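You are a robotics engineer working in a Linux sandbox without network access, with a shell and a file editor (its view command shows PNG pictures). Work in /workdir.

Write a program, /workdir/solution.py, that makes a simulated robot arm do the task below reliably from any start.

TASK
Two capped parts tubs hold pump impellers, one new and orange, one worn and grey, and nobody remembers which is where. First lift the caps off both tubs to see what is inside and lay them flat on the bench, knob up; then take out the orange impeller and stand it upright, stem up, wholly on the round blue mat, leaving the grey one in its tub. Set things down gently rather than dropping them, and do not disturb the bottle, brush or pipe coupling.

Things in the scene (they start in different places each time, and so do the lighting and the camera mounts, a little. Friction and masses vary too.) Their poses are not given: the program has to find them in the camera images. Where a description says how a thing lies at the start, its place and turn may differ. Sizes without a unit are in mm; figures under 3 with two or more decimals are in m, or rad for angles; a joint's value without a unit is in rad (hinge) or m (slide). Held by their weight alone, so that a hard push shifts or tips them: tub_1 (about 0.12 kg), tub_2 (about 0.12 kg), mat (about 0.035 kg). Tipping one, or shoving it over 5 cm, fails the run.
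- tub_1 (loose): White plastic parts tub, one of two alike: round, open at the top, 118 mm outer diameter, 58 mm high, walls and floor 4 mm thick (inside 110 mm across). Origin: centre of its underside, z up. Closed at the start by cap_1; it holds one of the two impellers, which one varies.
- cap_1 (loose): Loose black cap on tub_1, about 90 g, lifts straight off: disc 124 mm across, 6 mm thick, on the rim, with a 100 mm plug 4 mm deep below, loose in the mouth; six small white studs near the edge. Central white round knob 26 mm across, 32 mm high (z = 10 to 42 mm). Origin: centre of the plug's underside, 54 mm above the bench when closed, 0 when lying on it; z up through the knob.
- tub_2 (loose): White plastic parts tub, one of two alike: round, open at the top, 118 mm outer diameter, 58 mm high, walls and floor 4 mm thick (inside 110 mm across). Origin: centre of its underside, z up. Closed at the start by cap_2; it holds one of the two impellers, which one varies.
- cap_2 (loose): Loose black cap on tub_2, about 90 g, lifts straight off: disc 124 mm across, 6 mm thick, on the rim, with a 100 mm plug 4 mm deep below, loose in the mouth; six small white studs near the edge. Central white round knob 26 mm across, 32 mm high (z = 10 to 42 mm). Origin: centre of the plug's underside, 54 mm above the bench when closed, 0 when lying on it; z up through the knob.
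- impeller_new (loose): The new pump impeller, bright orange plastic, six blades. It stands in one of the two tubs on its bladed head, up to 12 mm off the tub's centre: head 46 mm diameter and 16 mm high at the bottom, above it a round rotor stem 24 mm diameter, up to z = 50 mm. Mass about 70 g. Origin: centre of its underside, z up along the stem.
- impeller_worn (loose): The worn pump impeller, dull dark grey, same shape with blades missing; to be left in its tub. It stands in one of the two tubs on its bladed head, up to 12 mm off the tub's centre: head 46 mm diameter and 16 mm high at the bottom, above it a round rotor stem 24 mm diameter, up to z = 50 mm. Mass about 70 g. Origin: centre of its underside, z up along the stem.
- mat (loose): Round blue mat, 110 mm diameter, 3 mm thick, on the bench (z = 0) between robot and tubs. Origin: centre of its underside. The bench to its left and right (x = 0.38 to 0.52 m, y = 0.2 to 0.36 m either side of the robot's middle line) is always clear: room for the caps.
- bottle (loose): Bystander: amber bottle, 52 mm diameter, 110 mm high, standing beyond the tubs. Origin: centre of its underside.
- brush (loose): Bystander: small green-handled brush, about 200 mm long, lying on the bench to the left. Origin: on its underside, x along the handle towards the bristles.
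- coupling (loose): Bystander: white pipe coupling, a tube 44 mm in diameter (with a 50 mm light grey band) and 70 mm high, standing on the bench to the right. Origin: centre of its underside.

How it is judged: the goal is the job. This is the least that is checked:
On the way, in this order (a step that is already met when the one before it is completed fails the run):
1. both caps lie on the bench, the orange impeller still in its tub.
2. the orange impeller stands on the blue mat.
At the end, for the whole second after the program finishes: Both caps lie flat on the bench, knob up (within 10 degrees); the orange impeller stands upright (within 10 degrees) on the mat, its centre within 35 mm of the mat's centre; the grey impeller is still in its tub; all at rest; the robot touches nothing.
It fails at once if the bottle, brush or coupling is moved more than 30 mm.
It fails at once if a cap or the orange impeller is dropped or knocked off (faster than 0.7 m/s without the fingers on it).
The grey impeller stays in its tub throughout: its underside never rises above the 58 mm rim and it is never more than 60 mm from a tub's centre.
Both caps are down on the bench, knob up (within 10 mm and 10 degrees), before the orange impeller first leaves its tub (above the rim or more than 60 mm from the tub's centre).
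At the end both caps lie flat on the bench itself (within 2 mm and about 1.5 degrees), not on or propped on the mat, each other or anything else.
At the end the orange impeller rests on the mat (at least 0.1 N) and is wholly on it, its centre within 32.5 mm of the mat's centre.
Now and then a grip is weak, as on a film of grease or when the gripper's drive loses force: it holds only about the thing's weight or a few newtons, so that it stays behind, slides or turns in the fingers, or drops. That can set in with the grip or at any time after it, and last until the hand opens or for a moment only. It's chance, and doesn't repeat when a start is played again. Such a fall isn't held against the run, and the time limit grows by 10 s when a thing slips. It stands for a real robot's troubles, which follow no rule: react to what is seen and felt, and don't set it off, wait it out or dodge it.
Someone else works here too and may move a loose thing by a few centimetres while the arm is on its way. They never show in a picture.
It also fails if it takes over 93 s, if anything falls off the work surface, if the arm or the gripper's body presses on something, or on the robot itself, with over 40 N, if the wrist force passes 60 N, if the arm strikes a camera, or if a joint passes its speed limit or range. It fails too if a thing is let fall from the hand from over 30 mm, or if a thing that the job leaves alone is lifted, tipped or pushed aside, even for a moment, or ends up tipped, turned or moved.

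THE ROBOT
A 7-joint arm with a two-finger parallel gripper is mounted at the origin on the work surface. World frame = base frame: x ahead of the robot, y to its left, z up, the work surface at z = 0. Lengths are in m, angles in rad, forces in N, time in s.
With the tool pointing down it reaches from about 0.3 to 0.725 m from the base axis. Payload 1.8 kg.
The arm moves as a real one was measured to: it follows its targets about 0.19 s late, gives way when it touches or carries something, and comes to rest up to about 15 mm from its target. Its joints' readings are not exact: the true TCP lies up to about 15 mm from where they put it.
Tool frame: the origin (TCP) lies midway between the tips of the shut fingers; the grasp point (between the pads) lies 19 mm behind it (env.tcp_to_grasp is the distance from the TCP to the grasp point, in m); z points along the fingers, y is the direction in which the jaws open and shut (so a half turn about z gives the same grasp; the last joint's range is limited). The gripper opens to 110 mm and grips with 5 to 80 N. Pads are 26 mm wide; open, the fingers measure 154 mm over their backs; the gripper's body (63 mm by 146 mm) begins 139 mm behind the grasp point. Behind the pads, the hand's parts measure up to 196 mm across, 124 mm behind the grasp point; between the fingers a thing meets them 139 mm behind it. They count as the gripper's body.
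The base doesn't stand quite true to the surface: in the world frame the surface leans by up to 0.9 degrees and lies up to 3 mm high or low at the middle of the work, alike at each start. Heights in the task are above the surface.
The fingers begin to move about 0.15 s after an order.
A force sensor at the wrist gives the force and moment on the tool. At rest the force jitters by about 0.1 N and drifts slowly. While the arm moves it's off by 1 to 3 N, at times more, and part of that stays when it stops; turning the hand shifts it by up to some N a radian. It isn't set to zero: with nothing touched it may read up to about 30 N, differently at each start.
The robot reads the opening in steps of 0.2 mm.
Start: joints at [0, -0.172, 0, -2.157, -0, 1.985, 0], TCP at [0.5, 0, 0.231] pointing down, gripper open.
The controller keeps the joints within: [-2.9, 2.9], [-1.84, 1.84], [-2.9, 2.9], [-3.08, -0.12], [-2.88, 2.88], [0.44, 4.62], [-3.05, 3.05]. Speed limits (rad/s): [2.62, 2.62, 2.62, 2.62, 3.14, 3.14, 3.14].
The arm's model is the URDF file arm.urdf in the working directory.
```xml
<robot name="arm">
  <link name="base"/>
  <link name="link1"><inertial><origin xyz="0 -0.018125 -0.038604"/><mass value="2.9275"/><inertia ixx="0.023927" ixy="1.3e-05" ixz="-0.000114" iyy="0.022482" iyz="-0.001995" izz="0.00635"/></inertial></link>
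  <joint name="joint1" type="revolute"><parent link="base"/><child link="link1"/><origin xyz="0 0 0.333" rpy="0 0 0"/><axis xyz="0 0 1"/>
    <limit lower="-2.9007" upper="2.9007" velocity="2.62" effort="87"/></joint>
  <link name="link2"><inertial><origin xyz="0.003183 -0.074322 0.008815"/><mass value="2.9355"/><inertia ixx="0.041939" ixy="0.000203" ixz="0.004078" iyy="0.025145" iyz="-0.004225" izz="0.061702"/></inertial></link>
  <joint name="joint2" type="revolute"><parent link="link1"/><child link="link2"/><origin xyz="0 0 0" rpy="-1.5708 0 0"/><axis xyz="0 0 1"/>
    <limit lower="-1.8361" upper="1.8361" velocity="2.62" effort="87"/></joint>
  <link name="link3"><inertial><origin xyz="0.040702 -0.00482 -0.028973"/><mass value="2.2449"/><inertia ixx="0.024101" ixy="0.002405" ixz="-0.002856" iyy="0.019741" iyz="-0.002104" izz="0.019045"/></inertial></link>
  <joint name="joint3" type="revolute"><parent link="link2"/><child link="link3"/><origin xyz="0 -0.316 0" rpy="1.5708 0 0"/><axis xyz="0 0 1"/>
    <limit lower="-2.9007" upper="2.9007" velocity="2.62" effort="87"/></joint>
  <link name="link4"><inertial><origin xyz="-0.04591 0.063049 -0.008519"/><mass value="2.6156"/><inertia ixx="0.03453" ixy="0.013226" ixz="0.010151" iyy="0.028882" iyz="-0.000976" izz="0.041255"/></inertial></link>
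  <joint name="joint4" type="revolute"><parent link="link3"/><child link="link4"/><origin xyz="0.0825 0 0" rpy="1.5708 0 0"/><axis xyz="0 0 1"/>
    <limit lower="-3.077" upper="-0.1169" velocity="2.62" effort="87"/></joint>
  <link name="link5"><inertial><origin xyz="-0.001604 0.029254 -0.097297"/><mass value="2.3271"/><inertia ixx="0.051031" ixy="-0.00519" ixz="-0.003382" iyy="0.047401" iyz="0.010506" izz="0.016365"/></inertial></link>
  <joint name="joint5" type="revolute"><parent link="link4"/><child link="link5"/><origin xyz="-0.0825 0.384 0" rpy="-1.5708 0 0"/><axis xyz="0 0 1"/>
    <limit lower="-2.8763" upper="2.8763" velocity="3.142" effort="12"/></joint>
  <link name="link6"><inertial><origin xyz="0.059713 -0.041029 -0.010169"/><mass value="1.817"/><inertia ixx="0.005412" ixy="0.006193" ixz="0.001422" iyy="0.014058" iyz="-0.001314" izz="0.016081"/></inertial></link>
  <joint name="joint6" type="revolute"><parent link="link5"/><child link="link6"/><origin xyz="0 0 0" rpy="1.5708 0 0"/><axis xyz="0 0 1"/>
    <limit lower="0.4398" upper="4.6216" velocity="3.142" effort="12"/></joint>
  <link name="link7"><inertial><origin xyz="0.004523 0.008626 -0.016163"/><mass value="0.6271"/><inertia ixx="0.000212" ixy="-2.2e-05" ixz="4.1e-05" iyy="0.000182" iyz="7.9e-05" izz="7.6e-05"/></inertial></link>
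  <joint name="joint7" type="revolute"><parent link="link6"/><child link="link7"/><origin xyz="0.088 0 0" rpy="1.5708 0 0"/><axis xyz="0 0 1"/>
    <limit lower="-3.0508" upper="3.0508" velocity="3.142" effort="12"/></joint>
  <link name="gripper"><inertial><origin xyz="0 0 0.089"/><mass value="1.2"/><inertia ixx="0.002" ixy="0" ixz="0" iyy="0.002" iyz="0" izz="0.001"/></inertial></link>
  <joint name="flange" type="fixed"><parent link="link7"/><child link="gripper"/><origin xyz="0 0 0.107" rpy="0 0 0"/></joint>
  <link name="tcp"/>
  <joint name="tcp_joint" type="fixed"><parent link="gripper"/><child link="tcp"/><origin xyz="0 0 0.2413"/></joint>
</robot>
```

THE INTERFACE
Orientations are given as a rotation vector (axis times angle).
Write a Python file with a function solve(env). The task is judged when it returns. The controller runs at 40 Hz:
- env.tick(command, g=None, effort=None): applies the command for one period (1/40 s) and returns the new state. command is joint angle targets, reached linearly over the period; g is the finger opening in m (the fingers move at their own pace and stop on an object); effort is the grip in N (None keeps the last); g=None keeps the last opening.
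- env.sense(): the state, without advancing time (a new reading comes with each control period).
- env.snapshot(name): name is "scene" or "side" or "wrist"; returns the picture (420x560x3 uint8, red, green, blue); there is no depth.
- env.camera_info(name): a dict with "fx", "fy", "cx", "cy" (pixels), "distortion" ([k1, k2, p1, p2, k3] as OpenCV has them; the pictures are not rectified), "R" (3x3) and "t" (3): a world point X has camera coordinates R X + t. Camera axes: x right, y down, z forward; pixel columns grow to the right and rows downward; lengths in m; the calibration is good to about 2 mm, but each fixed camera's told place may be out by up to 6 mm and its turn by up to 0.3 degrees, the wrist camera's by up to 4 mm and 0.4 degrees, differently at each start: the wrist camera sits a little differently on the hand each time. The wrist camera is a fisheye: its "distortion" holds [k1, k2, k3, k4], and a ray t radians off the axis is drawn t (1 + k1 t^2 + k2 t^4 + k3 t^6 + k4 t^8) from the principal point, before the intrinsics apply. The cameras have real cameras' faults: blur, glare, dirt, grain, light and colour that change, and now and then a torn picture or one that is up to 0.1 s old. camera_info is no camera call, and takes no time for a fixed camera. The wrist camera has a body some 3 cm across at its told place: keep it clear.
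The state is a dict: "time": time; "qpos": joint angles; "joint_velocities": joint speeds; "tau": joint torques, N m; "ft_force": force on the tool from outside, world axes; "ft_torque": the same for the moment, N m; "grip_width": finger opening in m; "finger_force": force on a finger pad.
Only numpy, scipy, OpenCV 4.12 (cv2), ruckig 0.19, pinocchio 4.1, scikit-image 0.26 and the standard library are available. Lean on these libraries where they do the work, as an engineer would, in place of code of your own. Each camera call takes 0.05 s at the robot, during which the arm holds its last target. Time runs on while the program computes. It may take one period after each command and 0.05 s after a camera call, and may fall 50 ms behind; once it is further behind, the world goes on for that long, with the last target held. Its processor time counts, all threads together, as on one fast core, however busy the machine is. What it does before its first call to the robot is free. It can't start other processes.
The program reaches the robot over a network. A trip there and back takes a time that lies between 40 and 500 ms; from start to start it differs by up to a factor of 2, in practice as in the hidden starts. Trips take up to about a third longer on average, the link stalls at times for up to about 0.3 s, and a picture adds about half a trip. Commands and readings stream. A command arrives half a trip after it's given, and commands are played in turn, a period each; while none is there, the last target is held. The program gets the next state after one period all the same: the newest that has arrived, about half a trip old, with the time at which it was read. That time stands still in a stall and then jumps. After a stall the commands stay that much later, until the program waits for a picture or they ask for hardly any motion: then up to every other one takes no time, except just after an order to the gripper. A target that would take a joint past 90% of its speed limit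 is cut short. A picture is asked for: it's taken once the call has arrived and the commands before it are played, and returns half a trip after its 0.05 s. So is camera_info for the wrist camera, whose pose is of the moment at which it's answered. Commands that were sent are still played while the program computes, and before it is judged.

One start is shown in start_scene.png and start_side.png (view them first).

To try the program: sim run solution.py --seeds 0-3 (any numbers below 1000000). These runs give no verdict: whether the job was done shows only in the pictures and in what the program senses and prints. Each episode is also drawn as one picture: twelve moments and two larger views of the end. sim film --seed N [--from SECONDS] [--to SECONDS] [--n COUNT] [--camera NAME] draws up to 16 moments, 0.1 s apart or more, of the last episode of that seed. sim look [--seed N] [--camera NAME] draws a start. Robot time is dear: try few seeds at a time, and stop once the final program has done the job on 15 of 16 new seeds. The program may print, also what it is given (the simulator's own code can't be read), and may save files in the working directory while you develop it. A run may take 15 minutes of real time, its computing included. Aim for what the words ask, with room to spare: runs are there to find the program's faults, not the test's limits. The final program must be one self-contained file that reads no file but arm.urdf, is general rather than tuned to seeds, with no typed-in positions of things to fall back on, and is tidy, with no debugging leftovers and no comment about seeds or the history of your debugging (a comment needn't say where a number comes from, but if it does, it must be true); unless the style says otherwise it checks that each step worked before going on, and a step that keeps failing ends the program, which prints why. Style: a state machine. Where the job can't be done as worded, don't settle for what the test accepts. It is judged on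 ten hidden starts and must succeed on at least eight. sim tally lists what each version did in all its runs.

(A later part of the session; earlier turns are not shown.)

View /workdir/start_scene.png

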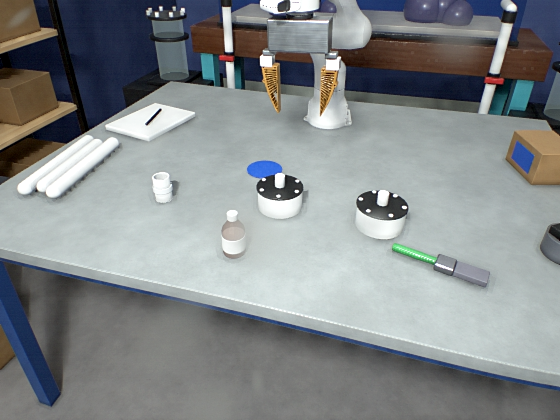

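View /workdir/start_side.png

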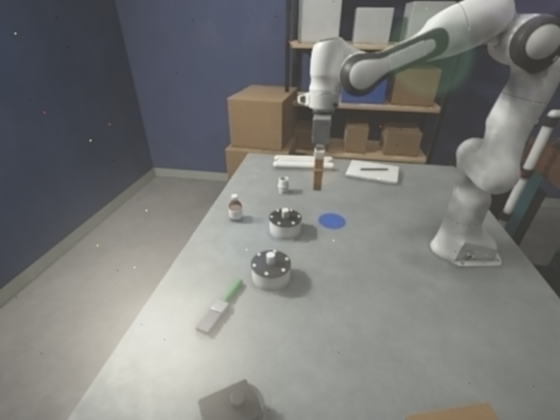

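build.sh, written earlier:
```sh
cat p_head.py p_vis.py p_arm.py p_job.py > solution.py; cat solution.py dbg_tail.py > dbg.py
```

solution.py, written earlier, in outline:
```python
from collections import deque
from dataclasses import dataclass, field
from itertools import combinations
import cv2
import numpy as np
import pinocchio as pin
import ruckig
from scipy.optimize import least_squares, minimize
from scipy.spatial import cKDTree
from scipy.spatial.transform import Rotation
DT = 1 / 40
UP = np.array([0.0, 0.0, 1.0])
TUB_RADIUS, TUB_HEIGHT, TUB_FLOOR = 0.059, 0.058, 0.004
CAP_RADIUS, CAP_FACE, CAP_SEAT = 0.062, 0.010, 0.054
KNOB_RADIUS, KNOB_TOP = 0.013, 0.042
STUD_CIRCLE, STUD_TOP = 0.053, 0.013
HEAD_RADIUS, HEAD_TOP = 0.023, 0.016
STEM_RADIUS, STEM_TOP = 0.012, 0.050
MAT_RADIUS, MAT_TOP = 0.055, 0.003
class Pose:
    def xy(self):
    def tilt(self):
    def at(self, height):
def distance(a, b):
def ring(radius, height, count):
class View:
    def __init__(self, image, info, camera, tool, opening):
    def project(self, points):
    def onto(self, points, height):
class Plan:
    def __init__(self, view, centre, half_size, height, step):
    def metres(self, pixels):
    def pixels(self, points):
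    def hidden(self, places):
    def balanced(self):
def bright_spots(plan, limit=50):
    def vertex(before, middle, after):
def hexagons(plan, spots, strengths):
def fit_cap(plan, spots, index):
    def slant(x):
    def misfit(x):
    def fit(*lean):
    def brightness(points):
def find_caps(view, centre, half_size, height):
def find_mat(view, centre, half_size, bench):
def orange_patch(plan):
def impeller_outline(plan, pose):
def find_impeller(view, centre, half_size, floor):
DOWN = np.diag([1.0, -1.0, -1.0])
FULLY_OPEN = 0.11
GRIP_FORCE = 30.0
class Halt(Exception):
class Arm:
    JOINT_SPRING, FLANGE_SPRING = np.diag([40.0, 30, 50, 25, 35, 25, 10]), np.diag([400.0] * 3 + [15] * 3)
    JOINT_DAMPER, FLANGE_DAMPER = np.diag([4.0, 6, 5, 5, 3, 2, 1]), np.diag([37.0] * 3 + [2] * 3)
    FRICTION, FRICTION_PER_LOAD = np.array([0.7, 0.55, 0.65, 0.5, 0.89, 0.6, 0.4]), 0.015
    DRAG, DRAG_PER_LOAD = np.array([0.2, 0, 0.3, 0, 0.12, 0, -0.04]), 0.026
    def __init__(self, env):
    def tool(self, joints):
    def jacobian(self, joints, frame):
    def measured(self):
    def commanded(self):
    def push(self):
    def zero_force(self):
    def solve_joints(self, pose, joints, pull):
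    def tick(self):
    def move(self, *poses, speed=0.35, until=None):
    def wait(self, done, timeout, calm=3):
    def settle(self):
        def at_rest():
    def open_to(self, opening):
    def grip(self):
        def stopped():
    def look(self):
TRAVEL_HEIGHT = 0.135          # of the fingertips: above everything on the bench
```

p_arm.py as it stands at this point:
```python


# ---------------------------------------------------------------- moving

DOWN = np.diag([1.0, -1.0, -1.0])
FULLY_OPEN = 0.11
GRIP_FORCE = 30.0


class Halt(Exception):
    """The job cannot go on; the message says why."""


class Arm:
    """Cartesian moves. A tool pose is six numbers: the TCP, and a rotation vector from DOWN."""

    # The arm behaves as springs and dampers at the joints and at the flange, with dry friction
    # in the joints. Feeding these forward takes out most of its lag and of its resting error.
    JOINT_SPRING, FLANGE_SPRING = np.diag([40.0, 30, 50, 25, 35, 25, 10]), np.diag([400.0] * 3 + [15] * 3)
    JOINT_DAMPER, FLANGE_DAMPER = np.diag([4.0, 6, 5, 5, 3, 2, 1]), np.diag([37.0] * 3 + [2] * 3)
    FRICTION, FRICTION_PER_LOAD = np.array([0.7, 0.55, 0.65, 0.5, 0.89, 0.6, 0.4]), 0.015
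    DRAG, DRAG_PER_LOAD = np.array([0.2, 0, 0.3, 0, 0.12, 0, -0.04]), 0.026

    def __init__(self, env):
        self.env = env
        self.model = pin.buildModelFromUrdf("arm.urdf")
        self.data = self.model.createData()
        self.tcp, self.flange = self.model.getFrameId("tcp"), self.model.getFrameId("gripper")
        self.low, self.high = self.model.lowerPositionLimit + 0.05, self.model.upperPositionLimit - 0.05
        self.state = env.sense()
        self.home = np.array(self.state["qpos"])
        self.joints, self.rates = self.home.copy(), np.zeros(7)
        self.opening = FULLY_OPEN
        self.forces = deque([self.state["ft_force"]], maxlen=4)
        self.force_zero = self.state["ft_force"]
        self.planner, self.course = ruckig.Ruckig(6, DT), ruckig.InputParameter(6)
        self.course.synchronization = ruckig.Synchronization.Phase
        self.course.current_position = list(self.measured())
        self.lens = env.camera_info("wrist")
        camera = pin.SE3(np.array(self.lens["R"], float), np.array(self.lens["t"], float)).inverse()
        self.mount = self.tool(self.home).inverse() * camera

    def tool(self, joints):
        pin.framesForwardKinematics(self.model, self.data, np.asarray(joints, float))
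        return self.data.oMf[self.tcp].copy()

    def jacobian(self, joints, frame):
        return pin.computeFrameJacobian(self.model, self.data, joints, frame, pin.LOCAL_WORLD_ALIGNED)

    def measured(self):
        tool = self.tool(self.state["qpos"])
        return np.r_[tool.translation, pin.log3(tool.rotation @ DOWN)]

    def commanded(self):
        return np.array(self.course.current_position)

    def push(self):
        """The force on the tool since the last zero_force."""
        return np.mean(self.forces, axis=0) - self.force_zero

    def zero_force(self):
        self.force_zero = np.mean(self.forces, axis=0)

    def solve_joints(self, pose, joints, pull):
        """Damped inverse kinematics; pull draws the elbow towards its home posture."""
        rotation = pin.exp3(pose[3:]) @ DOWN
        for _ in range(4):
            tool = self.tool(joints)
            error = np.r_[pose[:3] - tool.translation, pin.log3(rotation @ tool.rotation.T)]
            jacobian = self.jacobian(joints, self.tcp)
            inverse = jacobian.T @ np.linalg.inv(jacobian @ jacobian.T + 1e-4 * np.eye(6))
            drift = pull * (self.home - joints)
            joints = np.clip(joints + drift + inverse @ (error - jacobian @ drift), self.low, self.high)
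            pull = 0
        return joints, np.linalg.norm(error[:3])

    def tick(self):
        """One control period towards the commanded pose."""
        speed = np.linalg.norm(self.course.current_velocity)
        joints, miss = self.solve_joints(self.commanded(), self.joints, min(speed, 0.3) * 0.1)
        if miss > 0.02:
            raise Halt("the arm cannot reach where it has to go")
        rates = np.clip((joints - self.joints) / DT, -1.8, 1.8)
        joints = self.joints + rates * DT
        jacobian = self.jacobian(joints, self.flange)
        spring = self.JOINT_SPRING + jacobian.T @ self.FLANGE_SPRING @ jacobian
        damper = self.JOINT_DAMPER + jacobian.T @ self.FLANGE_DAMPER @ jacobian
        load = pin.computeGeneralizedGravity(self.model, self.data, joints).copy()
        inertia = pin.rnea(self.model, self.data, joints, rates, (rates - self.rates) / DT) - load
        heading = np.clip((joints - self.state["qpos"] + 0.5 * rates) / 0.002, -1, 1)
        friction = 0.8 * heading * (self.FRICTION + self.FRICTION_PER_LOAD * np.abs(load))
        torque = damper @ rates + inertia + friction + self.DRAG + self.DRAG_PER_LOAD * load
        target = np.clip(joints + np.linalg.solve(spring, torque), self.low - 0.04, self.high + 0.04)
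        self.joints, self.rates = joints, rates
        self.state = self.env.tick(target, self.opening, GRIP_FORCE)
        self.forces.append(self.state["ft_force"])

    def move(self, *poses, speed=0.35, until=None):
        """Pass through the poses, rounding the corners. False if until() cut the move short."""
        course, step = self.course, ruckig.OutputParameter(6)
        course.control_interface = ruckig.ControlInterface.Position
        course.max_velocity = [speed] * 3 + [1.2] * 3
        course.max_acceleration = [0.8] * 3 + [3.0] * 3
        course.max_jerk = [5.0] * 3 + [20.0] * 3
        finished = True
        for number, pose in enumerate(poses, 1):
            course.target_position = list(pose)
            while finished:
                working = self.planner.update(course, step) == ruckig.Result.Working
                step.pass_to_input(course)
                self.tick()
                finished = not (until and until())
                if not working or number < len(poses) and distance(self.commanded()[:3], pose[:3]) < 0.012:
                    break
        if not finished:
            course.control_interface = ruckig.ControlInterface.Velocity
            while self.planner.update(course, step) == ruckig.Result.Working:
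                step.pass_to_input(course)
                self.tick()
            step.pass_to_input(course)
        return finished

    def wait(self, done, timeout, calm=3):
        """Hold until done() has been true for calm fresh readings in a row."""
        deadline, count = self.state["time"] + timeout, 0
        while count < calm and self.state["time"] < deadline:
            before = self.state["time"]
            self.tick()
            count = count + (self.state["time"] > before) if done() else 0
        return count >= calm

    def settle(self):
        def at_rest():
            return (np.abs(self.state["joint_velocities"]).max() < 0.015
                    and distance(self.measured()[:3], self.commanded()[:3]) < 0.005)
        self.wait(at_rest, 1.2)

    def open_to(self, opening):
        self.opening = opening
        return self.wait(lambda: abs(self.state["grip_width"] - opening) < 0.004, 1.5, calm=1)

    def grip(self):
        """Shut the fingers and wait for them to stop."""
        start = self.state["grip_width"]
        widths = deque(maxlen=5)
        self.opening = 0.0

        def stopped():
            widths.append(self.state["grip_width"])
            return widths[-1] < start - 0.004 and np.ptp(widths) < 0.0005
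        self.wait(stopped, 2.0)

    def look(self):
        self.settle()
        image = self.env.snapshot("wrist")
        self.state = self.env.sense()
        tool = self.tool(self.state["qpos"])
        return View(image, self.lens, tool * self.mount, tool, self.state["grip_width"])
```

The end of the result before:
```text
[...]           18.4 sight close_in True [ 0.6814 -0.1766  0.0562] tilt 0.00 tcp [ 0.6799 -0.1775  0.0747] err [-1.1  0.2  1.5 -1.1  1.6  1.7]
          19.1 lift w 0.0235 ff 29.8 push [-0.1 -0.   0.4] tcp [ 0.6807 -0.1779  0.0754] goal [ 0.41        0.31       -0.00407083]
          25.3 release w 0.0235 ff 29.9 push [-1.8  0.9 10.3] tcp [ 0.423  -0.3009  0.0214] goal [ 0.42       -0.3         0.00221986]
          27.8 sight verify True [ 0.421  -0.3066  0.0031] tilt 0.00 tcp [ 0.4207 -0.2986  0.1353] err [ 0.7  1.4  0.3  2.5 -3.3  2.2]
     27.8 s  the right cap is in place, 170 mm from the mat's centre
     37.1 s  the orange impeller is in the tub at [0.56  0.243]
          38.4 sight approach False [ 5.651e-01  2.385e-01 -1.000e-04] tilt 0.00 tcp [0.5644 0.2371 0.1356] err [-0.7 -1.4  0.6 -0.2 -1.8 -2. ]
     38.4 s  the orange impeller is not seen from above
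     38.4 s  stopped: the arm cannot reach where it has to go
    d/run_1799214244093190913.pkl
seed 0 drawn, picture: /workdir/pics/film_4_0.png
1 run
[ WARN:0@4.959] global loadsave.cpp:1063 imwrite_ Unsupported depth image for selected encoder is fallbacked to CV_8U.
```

```bash
cd /workdir; cat > show.py <<'E'
import pickle,glob,sys,cv2,numpy as np
f=sys.argv[1] if sys.argv[1].endswith('pkl') else sorted(glob.glob('d/run_*'))[int(sys.argv[1])]
L=pickle.load(open(f,'rb')); a=float(sys.argv[2]) if len(sys.argv)>2 else 0; b=float(sys.argv[3]) if len(sys.argv)>3 else 999
o=[]
for v in L['views']:
    if a<=v['t']<=b:
        im=cv2.resize(v['im'][110:310,170:390,::-1],None,fx=2,fy=2,interpolation=cv2.INTER_CUBIC); cv2.putText(im,f"{v['t']:.1f} {v['state']}",(5,15),0,.5,(0,255,255)); o.append(im)
while len(o)%4:o.append(o[0]*0)
cv2.imwrite('m.png',np.vstack([np.hstack(o[i:i+4]) for i in range(0,len(o),4)]))
E
python3 show.py -1
```

View /workdir/m.png

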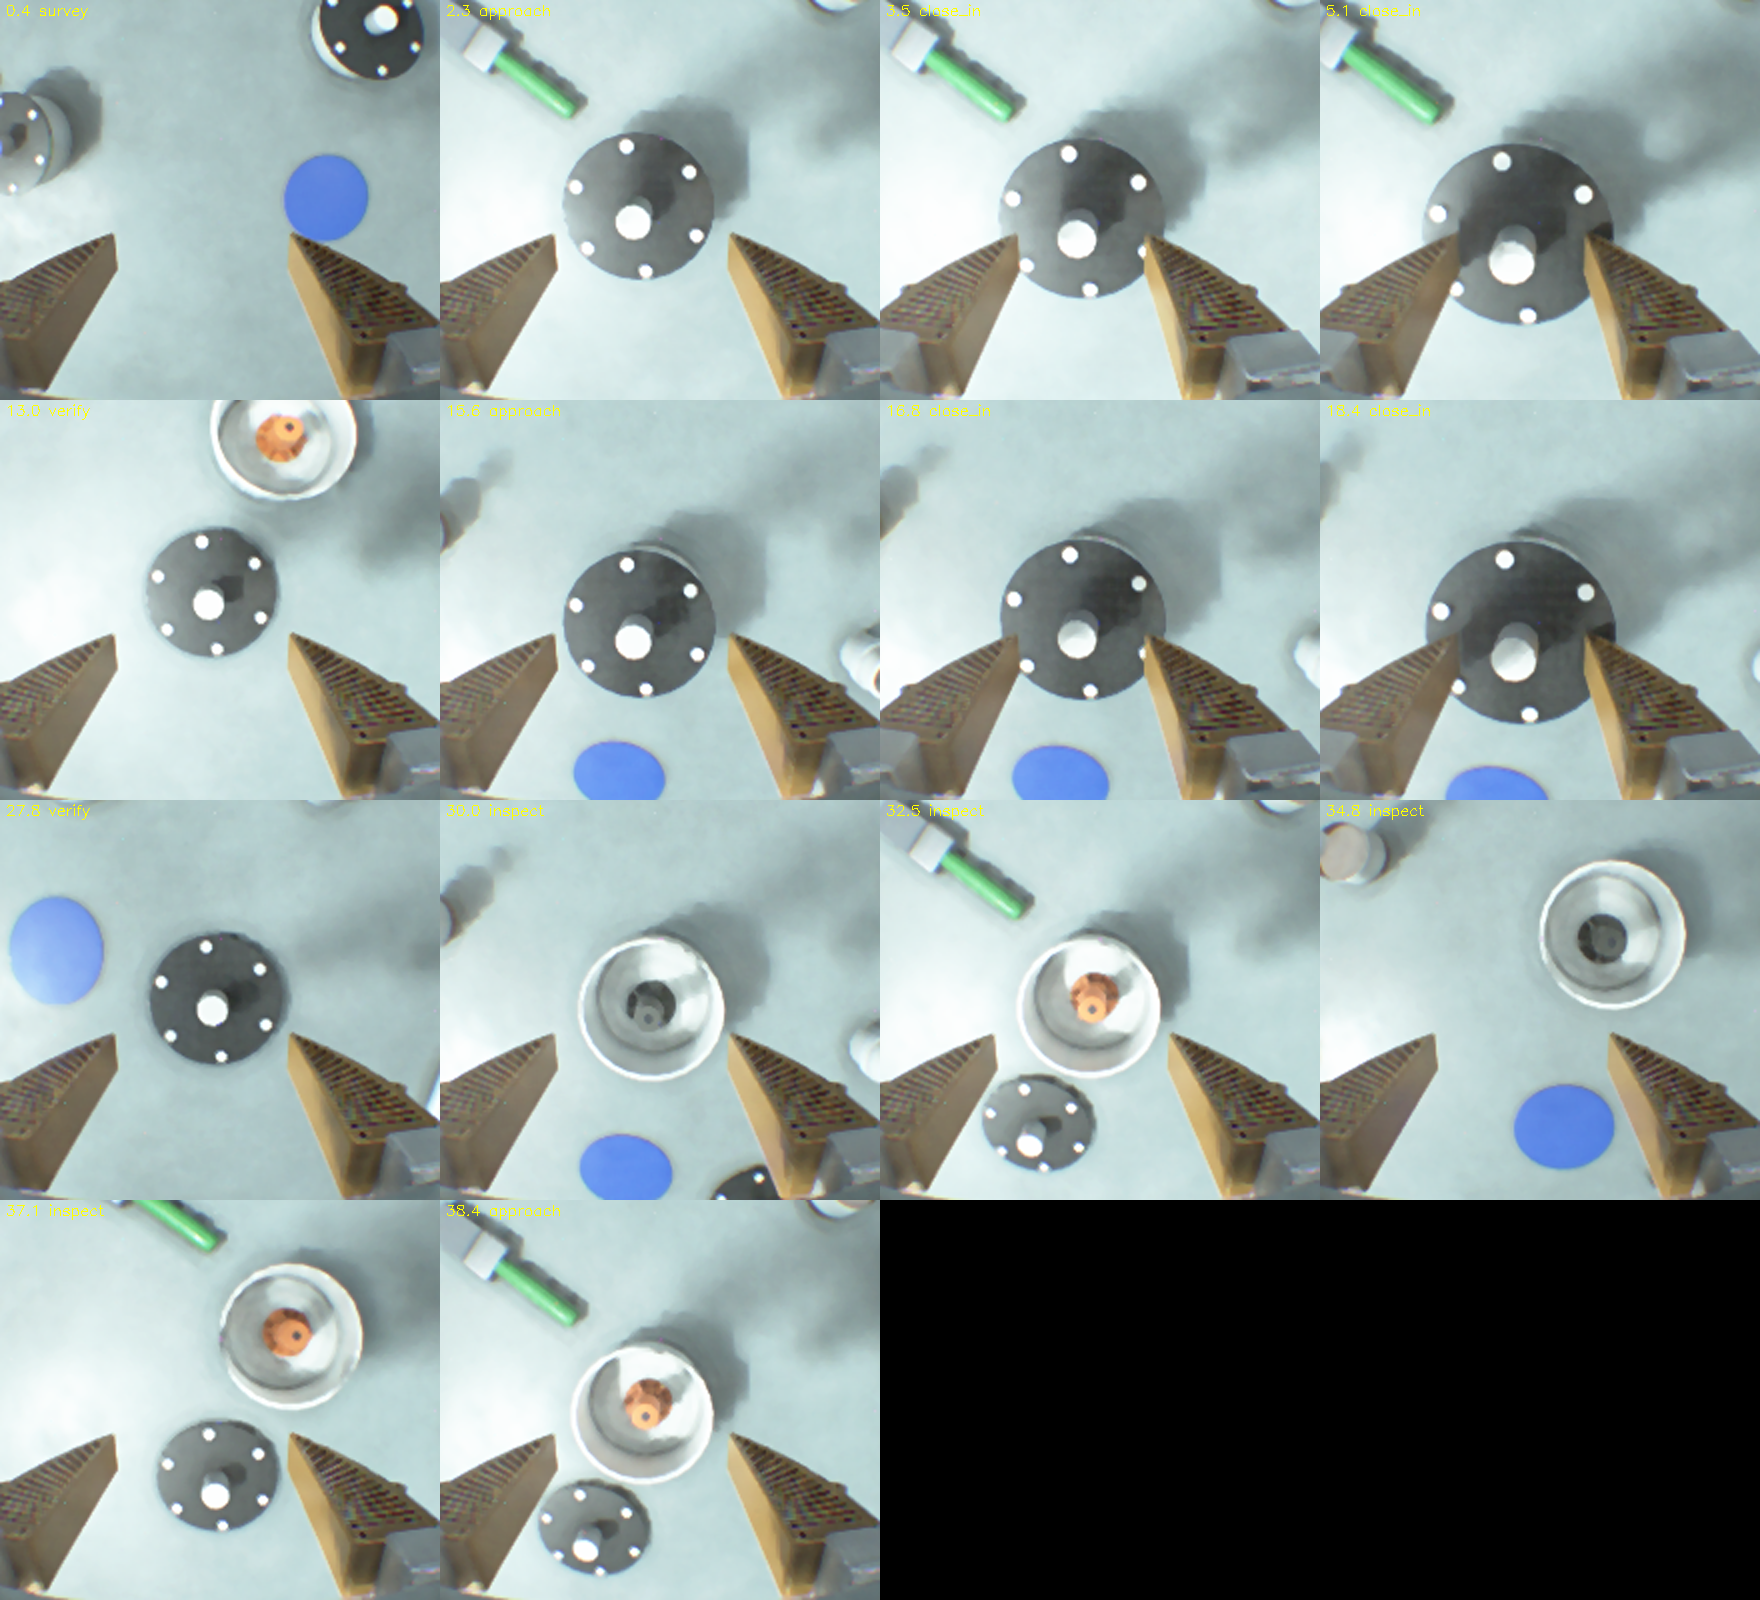

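```bash
cd /workdir; python3 - <<'E'
s=open('p_arm.py').read()
s=s.replace("        finished = True\n        for number","        self.planner.reset()\n        finished = True\n        for number")
open('p_arm.py','w').write(s)
E
sh build.sh
cat > off.py <<'E'
from solution import *
import pickle,glob,sys
np.set_printoptions(precision=4,suppress=True,linewidth=160)
def mk(v):
    w=View(v['im'],v['lens'],pin.SE3(v['cam']),pin.SE3(v['tool']),v['w']); w.image=v['im']; return w
def runs(): return [pickle.load(open(f,'rb')) for f in sorted(glob.glob('d/run_*'))]
E
cat > t4.py <<'E'
from off import *
L=runs()[-1]; v=L['views'][-1]; p=Plan(mk(v),(.565,.24),.06,.016,.001); b=p.balanced()
print(np.median(p.image[p.free],axis=0))
np.set_printoptions(precision=2,linewidth=220)
r,g,bl=np.moveaxis(b,2,0); s=np.s_[32:92:4,20:96:4]
print(r[s]);print(((r-bl)/r)[s]);print((r/g)[s])
T=L['ticks']
i=[s[2] for s in L['states'] if s[1]=='set_down']
for a in i:
  for c,m,s,o in T[a:a+130:3]: print(round(s['time'],2),(c[:3]*1000).round(1),(m[:3]*1000).round(1),s['ft_force']-T[a][2]['ft_force'],s['grip_width'],round(s['finger_force']))
E
python3 t4.py
```

```text
[190. 192. 182.]
[[0.79 0.83 1.21 1.31 1.31 1.31 1.31 1.29 1.28 1.22 0.81 0.8  0.83 0.85 0.92 0.96 0.96 1.23 1.31]
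 [0.79 0.88 1.19 1.31 1.31 1.29 1.27 1.14 1.05 0.89 0.71 0.72 0.72 0.74 0.84 0.95 1.08 1.24 1.31]
 [0.79 1.   1.19 1.29 1.29 1.3  1.12 0.89 0.84 0.82 0.74 0.67 0.6  0.75 0.91 0.92 1.18 1.29 1.3 ]
 [0.78 0.95 1.25 1.27 1.27 1.19 1.06 1.04 0.98 0.99 0.95 0.77 0.72 0.85 0.84 0.87 1.23 1.28 1.29]
 [0.77 0.94 1.25 1.25 1.25 1.28 1.33 1.33 1.32 1.11 1.09 0.99 0.69 0.77 0.68 0.78 1.23 1.28 1.29]
 [0.76 1.03 1.18 1.23 1.28 1.32 1.34 1.34 1.33 1.32 1.08 1.05 0.85 0.82 0.75 0.82 1.17 1.29 1.29]
 [0.81 0.94 0.98 1.12 1.31 1.33 0.92 0.84 1.31 1.33 1.13 1.03 0.91 0.8  0.69 0.77 1.13 1.28 1.29]
 [0.8  0.91 0.95 1.02 1.32 1.34 1.11 0.89 1.33 1.33 1.12 1.02 1.08 0.95 0.72 0.68 1.25 1.29 1.3 ]
 [0.79 0.88 0.93 0.92 1.26 1.33 1.33 1.34 1.33 1.32 1.16 1.17 1.17 1.18 1.21 1.1  1.28 1.31 1.31]
 [0.79 0.85 0.91 0.89 0.94 1.31 1.34 1.33 1.32 1.27 1.18 1.08 1.09 1.19 1.17 1.26 1.29 1.31 1.31]
 [0.77 0.83 0.89 0.9  0.88 0.94 1.01 1.19 1.28 1.24 0.99 0.87 1.13 1.26 1.26 1.28 1.29 1.31 1.3 ]
 [0.77 0.82 0.86 0.91 0.89 0.89 0.92 0.96 1.06 1.06 0.87 1.01 1.19 1.26 1.28 1.28 1.28 1.28 1.27]
 [0.76 0.81 0.84 0.89 0.91 0.92 0.94 0.94 0.92 0.86 0.92 1.03 1.15 1.21 1.23 1.23 1.21 1.18 1.16]
 [0.74 0.78 0.82 0.87 0.9  0.92 0.92 0.94 0.95 0.94 0.94 0.95 1.   0.97 0.95 0.94 0.91 0.85 0.84]
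 [0.71 0.8  0.82 0.83 0.88 0.91 0.92 0.94 0.94 0.94 0.94 0.95 0.95 0.91 0.89 0.87 0.83 0.82 0.82]]
[[-0.08 -0.08 -0.05 -0.06 -0.06 -0.06 -0.06 -0.07 -0.05  0.06 -0.    0.03 -0.03 -0.08 -0.09 -0.1  -0.1  -0.09 -0.06]
 [-0.08 -0.08 -0.07 -0.06 -0.06 -0.07 -0.09  0.06  0.41  0.42  0.35  0.45  0.45  0.21 -0.11 -0.12 -0.11 -0.08 -0.06]
 [-0.08 -0.08 -0.07 -0.06 -0.07 -0.07  0.12  0.42  0.45  0.38  0.35  0.4   0.39  0.42  0.2  -0.13 -0.1  -0.07 -0.06]
 [-0.09 -0.06 -0.06 -0.07 -0.07  0.03  0.34  0.45  0.35  0.36  0.36  0.42  0.42  0.46  0.42  0.02 -0.09 -0.07 -0.07]
 [-0.09 -0.06 -0.07 -0.07  0.05  0.38  0.43  0.43  0.43  0.38  0.39  0.4   0.42  0.46  0.4   0.3  -0.09 -0.07 -0.07]
 [-0.07 -0.09 -0.07 -0.07  0.22  0.41  0.42  0.42  0.42  0.43  0.43  0.44  0.43  0.45  0.42  0.4  -0.09 -0.07 -0.07]
 [-0.07 -0.08 -0.1   0.    0.31  0.4   0.15  0.1   0.39  0.41  0.49  0.45  0.45  0.45  0.4   0.43 -0.09 -0.07 -0.07]
 [-0.09 -0.07 -0.08 -0.    0.34  0.38  0.26  0.04  0.39  0.39  0.47  0.41  0.42  0.42  0.42  0.25 -0.08 -0.07 -0.06]
 [-0.09 -0.06 -0.07 -0.07  0.29  0.36  0.36  0.35  0.36  0.37  0.36  0.41  0.45  0.43  0.43  0.13 -0.08 -0.06 -0.06]
 [-0.09 -0.06 -0.06 -0.07  0.07  0.34  0.32  0.33  0.36  0.37  0.41  0.44  0.45  0.47  0.39 -0.07 -0.07 -0.06 -0.06]
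 [-0.09 -0.06 -0.05 -0.06 -0.07  0.05  0.12  0.27  0.39  0.42  0.49  0.43  0.39  0.31 -0.04 -0.07 -0.07 -0.05 -0.06]
 [-0.09 -0.07 -0.08 -0.06 -0.06 -0.04 -0.05 -0.02  0.21  0.29  0.36  0.24  0.03 -0.06 -0.07 -0.07 -0.07 -0.07 -0.07]
 [-0.05 -0.05 -0.06 -0.07 -0.06 -0.05 -0.03 -0.03 -0.02 -0.04 -0.04 -0.03 -0.05 -0.05 -0.05 -0.06 -0.06 -0.06 -0.06]
 [-0.07 -0.06 -0.06 -0.06 -0.06 -0.06 -0.05 -0.03 -0.05 -0.06 -0.05 -0.04 -0.04 -0.03 -0.05 -0.05 -0.05 -0.07 -0.08]
 [-0.08 -0.07 -0.07 -0.06 -0.05 -0.06 -0.06 -0.05 -0.07 -0.06 -0.06 -0.05 -0.04 -0.04 -0.04 -0.04 -0.06 -0.07 -0.08]]
[[0.94 0.95 0.98 0.99 0.99 0.99 0.99 0.98 0.99 1.07 1.02 1.02 0.99 0.94 0.94 0.94 0.93 0.97 0.99]
 [0.92 0.95 0.96 0.99 0.99 0.99 0.97 1.07 1.38 1.37 1.3  1.48 1.43 1.23 0.94 0.93 0.95 0.97 0.99]
 [0.94 0.94 0.97 0.99 0.98 0.98 1.12 1.39 1.45 1.38 1.31 1.41 1.4  1.51 1.07 0.94 0.95 0.99 0.99]
 [0.93 0.96 0.97 0.98 0.99 1.12 1.35 1.39 1.31 1.32 1.32 1.36 1.4  1.44 1.38 1.04 0.96 0.98 0.99]
 [0.95 0.99 0.97 0.98 1.04 1.26 1.28 1.28 1.31 1.38 1.37 1.35 1.44 1.39 1.45 1.29 0.96 0.98 0.99]
 [0.96 0.93 0.97 0.98 1.15 1.24 1.26 1.28 1.24 1.28 1.41 1.39 1.39 1.37 1.38 1.43 0.97 0.99 0.99]
 [0.95 0.96 0.93 1.02 1.19 1.24 1.21 1.17 1.24 1.24 1.48 1.42 1.42 1.45 1.39 1.49 0.97 0.98 0.99]
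 [0.95 0.96 0.95 1.03 1.22 1.22 1.28 1.11 1.22 1.2  1.47 1.4  1.4  1.4  1.45 1.33 0.97 0.99 0.99]
 [0.96 0.95 0.95 0.95 1.21 1.2  1.19 1.19 1.2  1.22 1.3  1.36 1.42 1.4  1.39 1.15 0.97 1.   0.99]
 [0.96 0.97 0.95 0.95 1.02 1.24 1.18 1.16 1.2  1.27 1.36 1.37 1.44 1.39 1.33 0.99 0.99 1.   0.99]
 [0.94 0.97 0.96 0.96 0.98 1.06 1.15 1.3  1.3  1.36 1.58 1.46 1.4  1.26 1.01 0.98 0.99 1.   0.99]
 [0.93 0.97 0.96 0.97 0.95 0.98 0.97 1.02 1.15 1.29 1.32 1.26 1.05 0.99 0.98 0.99 0.99 0.98 0.98]
 [0.96 0.96 0.97 0.96 0.96 0.97 0.98 0.99 0.99 0.99 0.98 0.99 0.97 0.98 0.99 0.98 0.98 0.97 0.97]
 [0.94 0.95 0.97 0.97 0.95 0.96 0.97 0.98 0.99 0.97 0.97 0.98 0.99 0.97 0.97 0.96 0.97 0.94 0.95]
 [0.95 0.95 0.96 0.97 0.97 0.97 0.96 0.97 0.97 0.97 0.97 0.97 0.97 0.96 0.95 0.97 0.97 0.96 0.97]]
7.88 [410.4 310.  112.9] [414.6 307.3 110.4] [0. 0. 0.] 0.02329 30
7.97 [410.4 310.  112.1] [409.7 308.9 110.5] [ 0.2  -0.61 -0.63] 0.02329 30
8.04 [410.4 310.  108.5] [409.1 308.8 110.6] [ 1.48 -1.58 -0.72] 0.02329 30
8.12 [410.4 310.  101.3] [409.1 308.8 110.7] [ 1.63 -1.17 -0.58] 0.02329 30
8.2 [410.4 310.   92.5] [409.  308.7 110.3] [ 1.48 -1.16  0.17] 0.02329 30
8.23 [410.4 310.   83.5] [408.9 308.7 109.5] [ 1.59 -1.09  0.79] 0.02329 30
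8.33 [410.4 310.   74.5] [408.1 308.6 102.7] [ 1.67 -2.24  0.78] 0.02329 30
8.42 [410.4 310.   65.5] [407.7 308.3  93.1] [ 1.22 -1.34 -0.17] 0.02329 30
8.5 [410.4 310.   56.5] [407.4 308.   82.8] [ 1.48 -1.1  -0.73] 0.02329 30
8.56 [410.4 310.   47.7] [407.4 307.9  75.6] [ 1.56 -1.78 -0.78] 0.02329 30
8.62 [410.4 310.   40.7] [407.4 307.8  68.6] [ 1.69 -2.25 -1.18] 0.02329 30
8.72 [410.4 310.   37.2] [407.2 308.   56.7] [ 1.69 -1.43  0.15] 0.02329 30
8.78 [410.4 310.   36.4] [407.2 308.1  49.8] [ 2.87 -1.27 -1.  ] 0.02329 30
8.87 [410.4 310.   36.4] [407.3 308.1  40.4] [ 1.06 -1.17 -2.34] 0.02329 30
8.95 [410.4 310.   36.4] [407.8 308.2  35.8] [ 0.76 -1.57 -2.14] 0.02329 30
9.03 [410.4 310.   36.4] [408.3 308.3  35.1] [ 1.52 -1.4  -0.73] 0.02329 30
9.07 [410.4 310.   36.4] [408.5 308.4  35.1] [ 1.49 -1.29 -0.69] 0.02329 30
9.18 [410.4 310.   36.4] [408.5 308.5  35.1] [ 1.41 -1.27 -0.59] 0.02329 30
9.22 [410.4 310.   36.1] [408.5 308.5  35.1] [ 1.4  -1.42 -0.77] 0.02329 30
9.32 [410.4 310.   34.2] [408.5 308.5  35.1] [ 1.42 -1.31 -0.79] 0.02329 30
9.39 [410.4 310.   32. ] [408.5 308.5  35.1] [ 1.31 -1.16 -0.65] 0.02329 30
9.45 [410.4 310.   29.7] [408.5 308.5  35.1] [ 1.5  -1.27 -0.7 ] 0.02329 30
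9.53 [410.4 310.   27.5] [408.4 308.5  34.4] [ 1.73 -1.24 -0.31] 0.02329 30
9.62 [410.4 310.   25.2] [408.4 308.4  32. ] [ 2.14 -1.18 -0.31] 0.02329 30
9.69 [410.4 310.   23. ] [408.4 308.4  30.1] [ 1.77 -1.23 -0.71] 0.02329 30
9.75 [410.4 310.   20.7] [408.4 308.3  28.5] [ 1.47 -1.48 -0.68] 0.02329 30
9.84 [410.4 310.   18.5] [408.4 308.3  26.1] [ 1.6  -1.12 -0.34] 0.02329 30
9.93 [410.4 310.   16.2] [408.5 308.3  23.8] [ 1.62 -1.03 -0.84] 0.02329 30
9.99 [410.4 310.   14. ] [408.5 308.3  21.9] [ 1.19 -0.68 -0.91] 0.02329 30
10.05 [410.4 310.   11.7] [408.5 308.3  20.2] [ 1.45 -0.77 -0.87] 0.02329 30
10.14 [410.4 310.    9.5] [408.5 308.3  17.4] [ 1.66 -0.8  -0.99] 0.02329 30
10.22 [410.4 310.    7.2] [408.5 308.3  15.2] [ 1.11 -1.05 -0.7 ] 0.02329 30
10.29 [410.4 310.    5. ] [408.5 308.3  13. ] [-1.81 -3.49 14.74] 0.02329 30
10.37 [410.4 310.    3.1] [409.1 308.5  13. ] [ 0.62 -1.63  4.19] 0.02329 30
10.45 [410.4 310.    2.7] [409.6 308.7  13. ] [ 0.5  -1.33  4.64] 0.02329 30
10.53 [410.4 310.    3. ] [410.  308.9  12.9] [ 0.17 -1.76  6.55] 0.02329 30
10.58 [410.4 310.    5.2] [410.3 309.1  12.9] [-0.04 -1.86  7.54] 0.02329 30
10.65 [410.4 310.    8.4] [410.7 309.3  12.9] [ 0.59 -1.72  5.37] 0.02329 30
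10.72 [410.4 310.   10.6] [410.9 309.4  12.9] [ 0.25 -1.84  5.74] 0.02329 30
10.82 [410.4 310.   11. ] [410.9 309.4  13. ] [ 0.59 -1.5   4.05] 0.02329 30
10.89 [410.4 310.   11. ] [411.  309.4  13.2] [ 1.52 -1.26  0.23] 0.02329 30
10.95 [410.4 310.   11. ] [410.9 309.4  13.3] [ 1.85 -1.17 -0.08] 0.02329 30
11.04 [410.4 310.   11. ] [410.5 309.2  13.2] [ 1.71 -1.14  0.42] 0.02329 30
11.12 [410.4 310.   11. ] [410.5 309.2  13. ] [ 1.47 -1.25  2.35] 0.02329 30
21.98 [ 419.2 -300.   119.3] [ 424.2 -297.2  117.3] [0. 0. 0.] 0.02329 30
22.06 [ 419.2 -300.   118.4] [ 420.  -298.3  117.5] [0.75 0.02 0.15] 0.02329 30
22.12 [ 419.2 -300.   114.8] [ 419.2 -298.8  117.6] [ 1.51 -0.48 -0.  ] 0.02329 30
22.15 [ 419.2 -300.   107.7] [ 419.2 -298.9  117.7] [ 1.95  0.53 -0.2 ] 0.02329 30
22.15 [ 419.2 -300.    98.9] [ 419.2 -298.9  117.7] [ 1.95  0.53 -0.2 ] 0.02329 30
22.35 [ 419.2 -300.    89.9] [ 418.9 -298.8  115.5] [1.86 0.73 0.78] 0.02329 30
22.42 [ 419.2 -300.    80.9] [ 418.1 -298.5  111.6] [ 1.56  0.26 -0.06] 0.02329 30
22.51 [ 419.2 -300.    71.9] [ 416.8 -298.1  105.8] [1.67 0.46 0.3 ] 0.02329 30
22.58 [ 419.2 -300.    62.9] [ 416.6 -298.3  101.1] [1.54 0.31 0.52] 0.02329 30
22.66 [ 419.2 -300.    54.1] [ 417.1 -298.7   95.3] [1.6  0.25 0.36] 0.02329 30
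22.73 [ 419.2 -300.    47.3] [ 417.6 -298.9   88.9] [1.48 0.25 1.15] 0.02329 30
22.82 [ 419.2 -300.    44. ] [ 417.8 -298.9   80.8] [ 2.43  0.74 -0.11] 0.02329 30
22.88 [ 419.2 -300.    43.4] [ 417.9 -298.8   74.6] [ 2.5   0.97 -0.04] 0.02329 30
22.96 [ 419.2 -300.    43.4] [ 417.7 -298.6   64.9] [ 0.97  0.66 -0.48] 0.02329 30
23.02 [ 419.2 -300.    43.4] [ 417.6 -298.5   57.8] [ 1.03  0.96 -0.16] 0.02329 30
23.12 [ 419.2 -300.    43.4] [ 417.6 -298.5   47.3] [ 1.57  0.69 -1.22] 0.02329 30
23.18 [ 419.2 -300.    43.4] [ 417.7 -298.6   43.9] [ 1.21  0.54 -1.62] 0.02329 30
23.26 [ 419.2 -300.    43.4] [ 418.  -298.9   42.6] [ 1.86  0.16 -0.28] 0.02329 30
23.33 [ 419.2 -300.    43.4] [ 418.2 -299.    42.7] [ 1.91  0.33 -0.09] 0.02329 30
23.41 [ 419.2 -300.    43. ] [ 418.2 -299.    42.7] [1.8  0.31 0.02] 0.02329 30
23.47 [ 419.2 -300.    41.2] [ 418.2 -299.    42.7] [ 1.9   0.2  -0.04] 0.02329 30
23.55 [ 419.2 -300.    38.9] [ 418.2 -299.    42.7] [1.94 0.31 0.12] 0.02329 30
23.62 [ 419.2 -300.    36.7] [ 418.2 -299.    42.7] [ 1.84  0.31 -0.04] 0.02329 30
23.7 [ 419.2 -300.    34.4] [ 418.2 -299.    42.7] [1.96 0.24 0.19] 0.02329 30
23.78 [ 419.2 -300.    32.2] [ 418.1 -299.    42. ] [2.36 0.48 0.88] 0.02329 30
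23.85 [ 419.2 -300.    29.9] [ 418.1 -299.1   40.3] [2.2  0.52 0.13] 0.02329 30
23.92 [ 419.2 -300.    27.7] [ 418.1 -299.2   38.3] [ 2.11 -0.13 -0.21] 0.02329 30
24.01 [ 419.2 -300.    25.4] [ 418.  -299.3   35.6] [1.64 0.24 0.06] 0.02329 30
24.06 [ 419.2 -300.    23.2] [ 418.1 -299.3   34.1] [ 1.77  0.33 -0.5 ] 0.02329 30
24.06 [ 419.2 -300.    20.9] [ 418.1 -299.3   34.1] [ 1.77  0.33 -0.5 ] 0.02329 30
24.06 [ 419.2 -300.    18.7] [ 418.1 -299.3   34.1] [ 1.77  0.33 -0.5 ] 0.02329 30
24.3 [ 419.2 -300.    16.4] [ 418.2 -299.1   26.9] [ 2.16  0.16 -0.15] 0.02329 30
24.38 [ 419.2 -300.    14.2] [ 418.2 -299.    24.4] [ 1.68  0.11 -0.3 ] 0.02329 30
24.43 [ 419.2 -300.    11.9] [ 418.2 -299.    23.4] [1.93 0.03 0.1 ] 0.02329 30
24.5 [ 419.2 -300.     9.7] [ 418.2 -299.    21.9] [1.33 0.72 3.01] 0.02346 30
24.62 [ 419.2 -300.     7.4] [ 419.2 -299.4   21.9] [1.52 0.87 3.05] 0.02346 30
24.68 [ 419.2 -300.     5.3] [ 419.6 -299.5   21.7] [0.92 1.08 4.37] 0.02346 30
24.73 [ 419.2 -300.     4.4] [ 419.9 -299.7   21.6] [0.29 0.98 5.49] 0.02346 30
24.82 [ 419.2 -300.     4.5] [ 420.8 -300.    21.6] [0.63 1.06 6.74] 0.02346 30
24.91 [ 419.2 -300.     6. ] [ 421.4 -300.3   21.5] [0.11 1.25 8.67] 0.02346 30
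24.97 [ 419.2 -300.    10. ] [ 421.8 -300.4   21.5] [-0.05  1.3   9.83] 0.02346 30
25.06 [ 419.2 -300.    14.9] [ 422.3 -300.6   21.4] [-0.09  1.27 11.61] 0.02346 30
25.14 [ 419.2 -300.    18.5] [ 422.8 -300.8   21.5] [-0.01  0.98 10.41] 0.02346 30
25.21 [ 419.2 -300.    19.6] [ 423.  -300.9   21.5] [ 0.14  1.2  10.22] 0.02346 30
```

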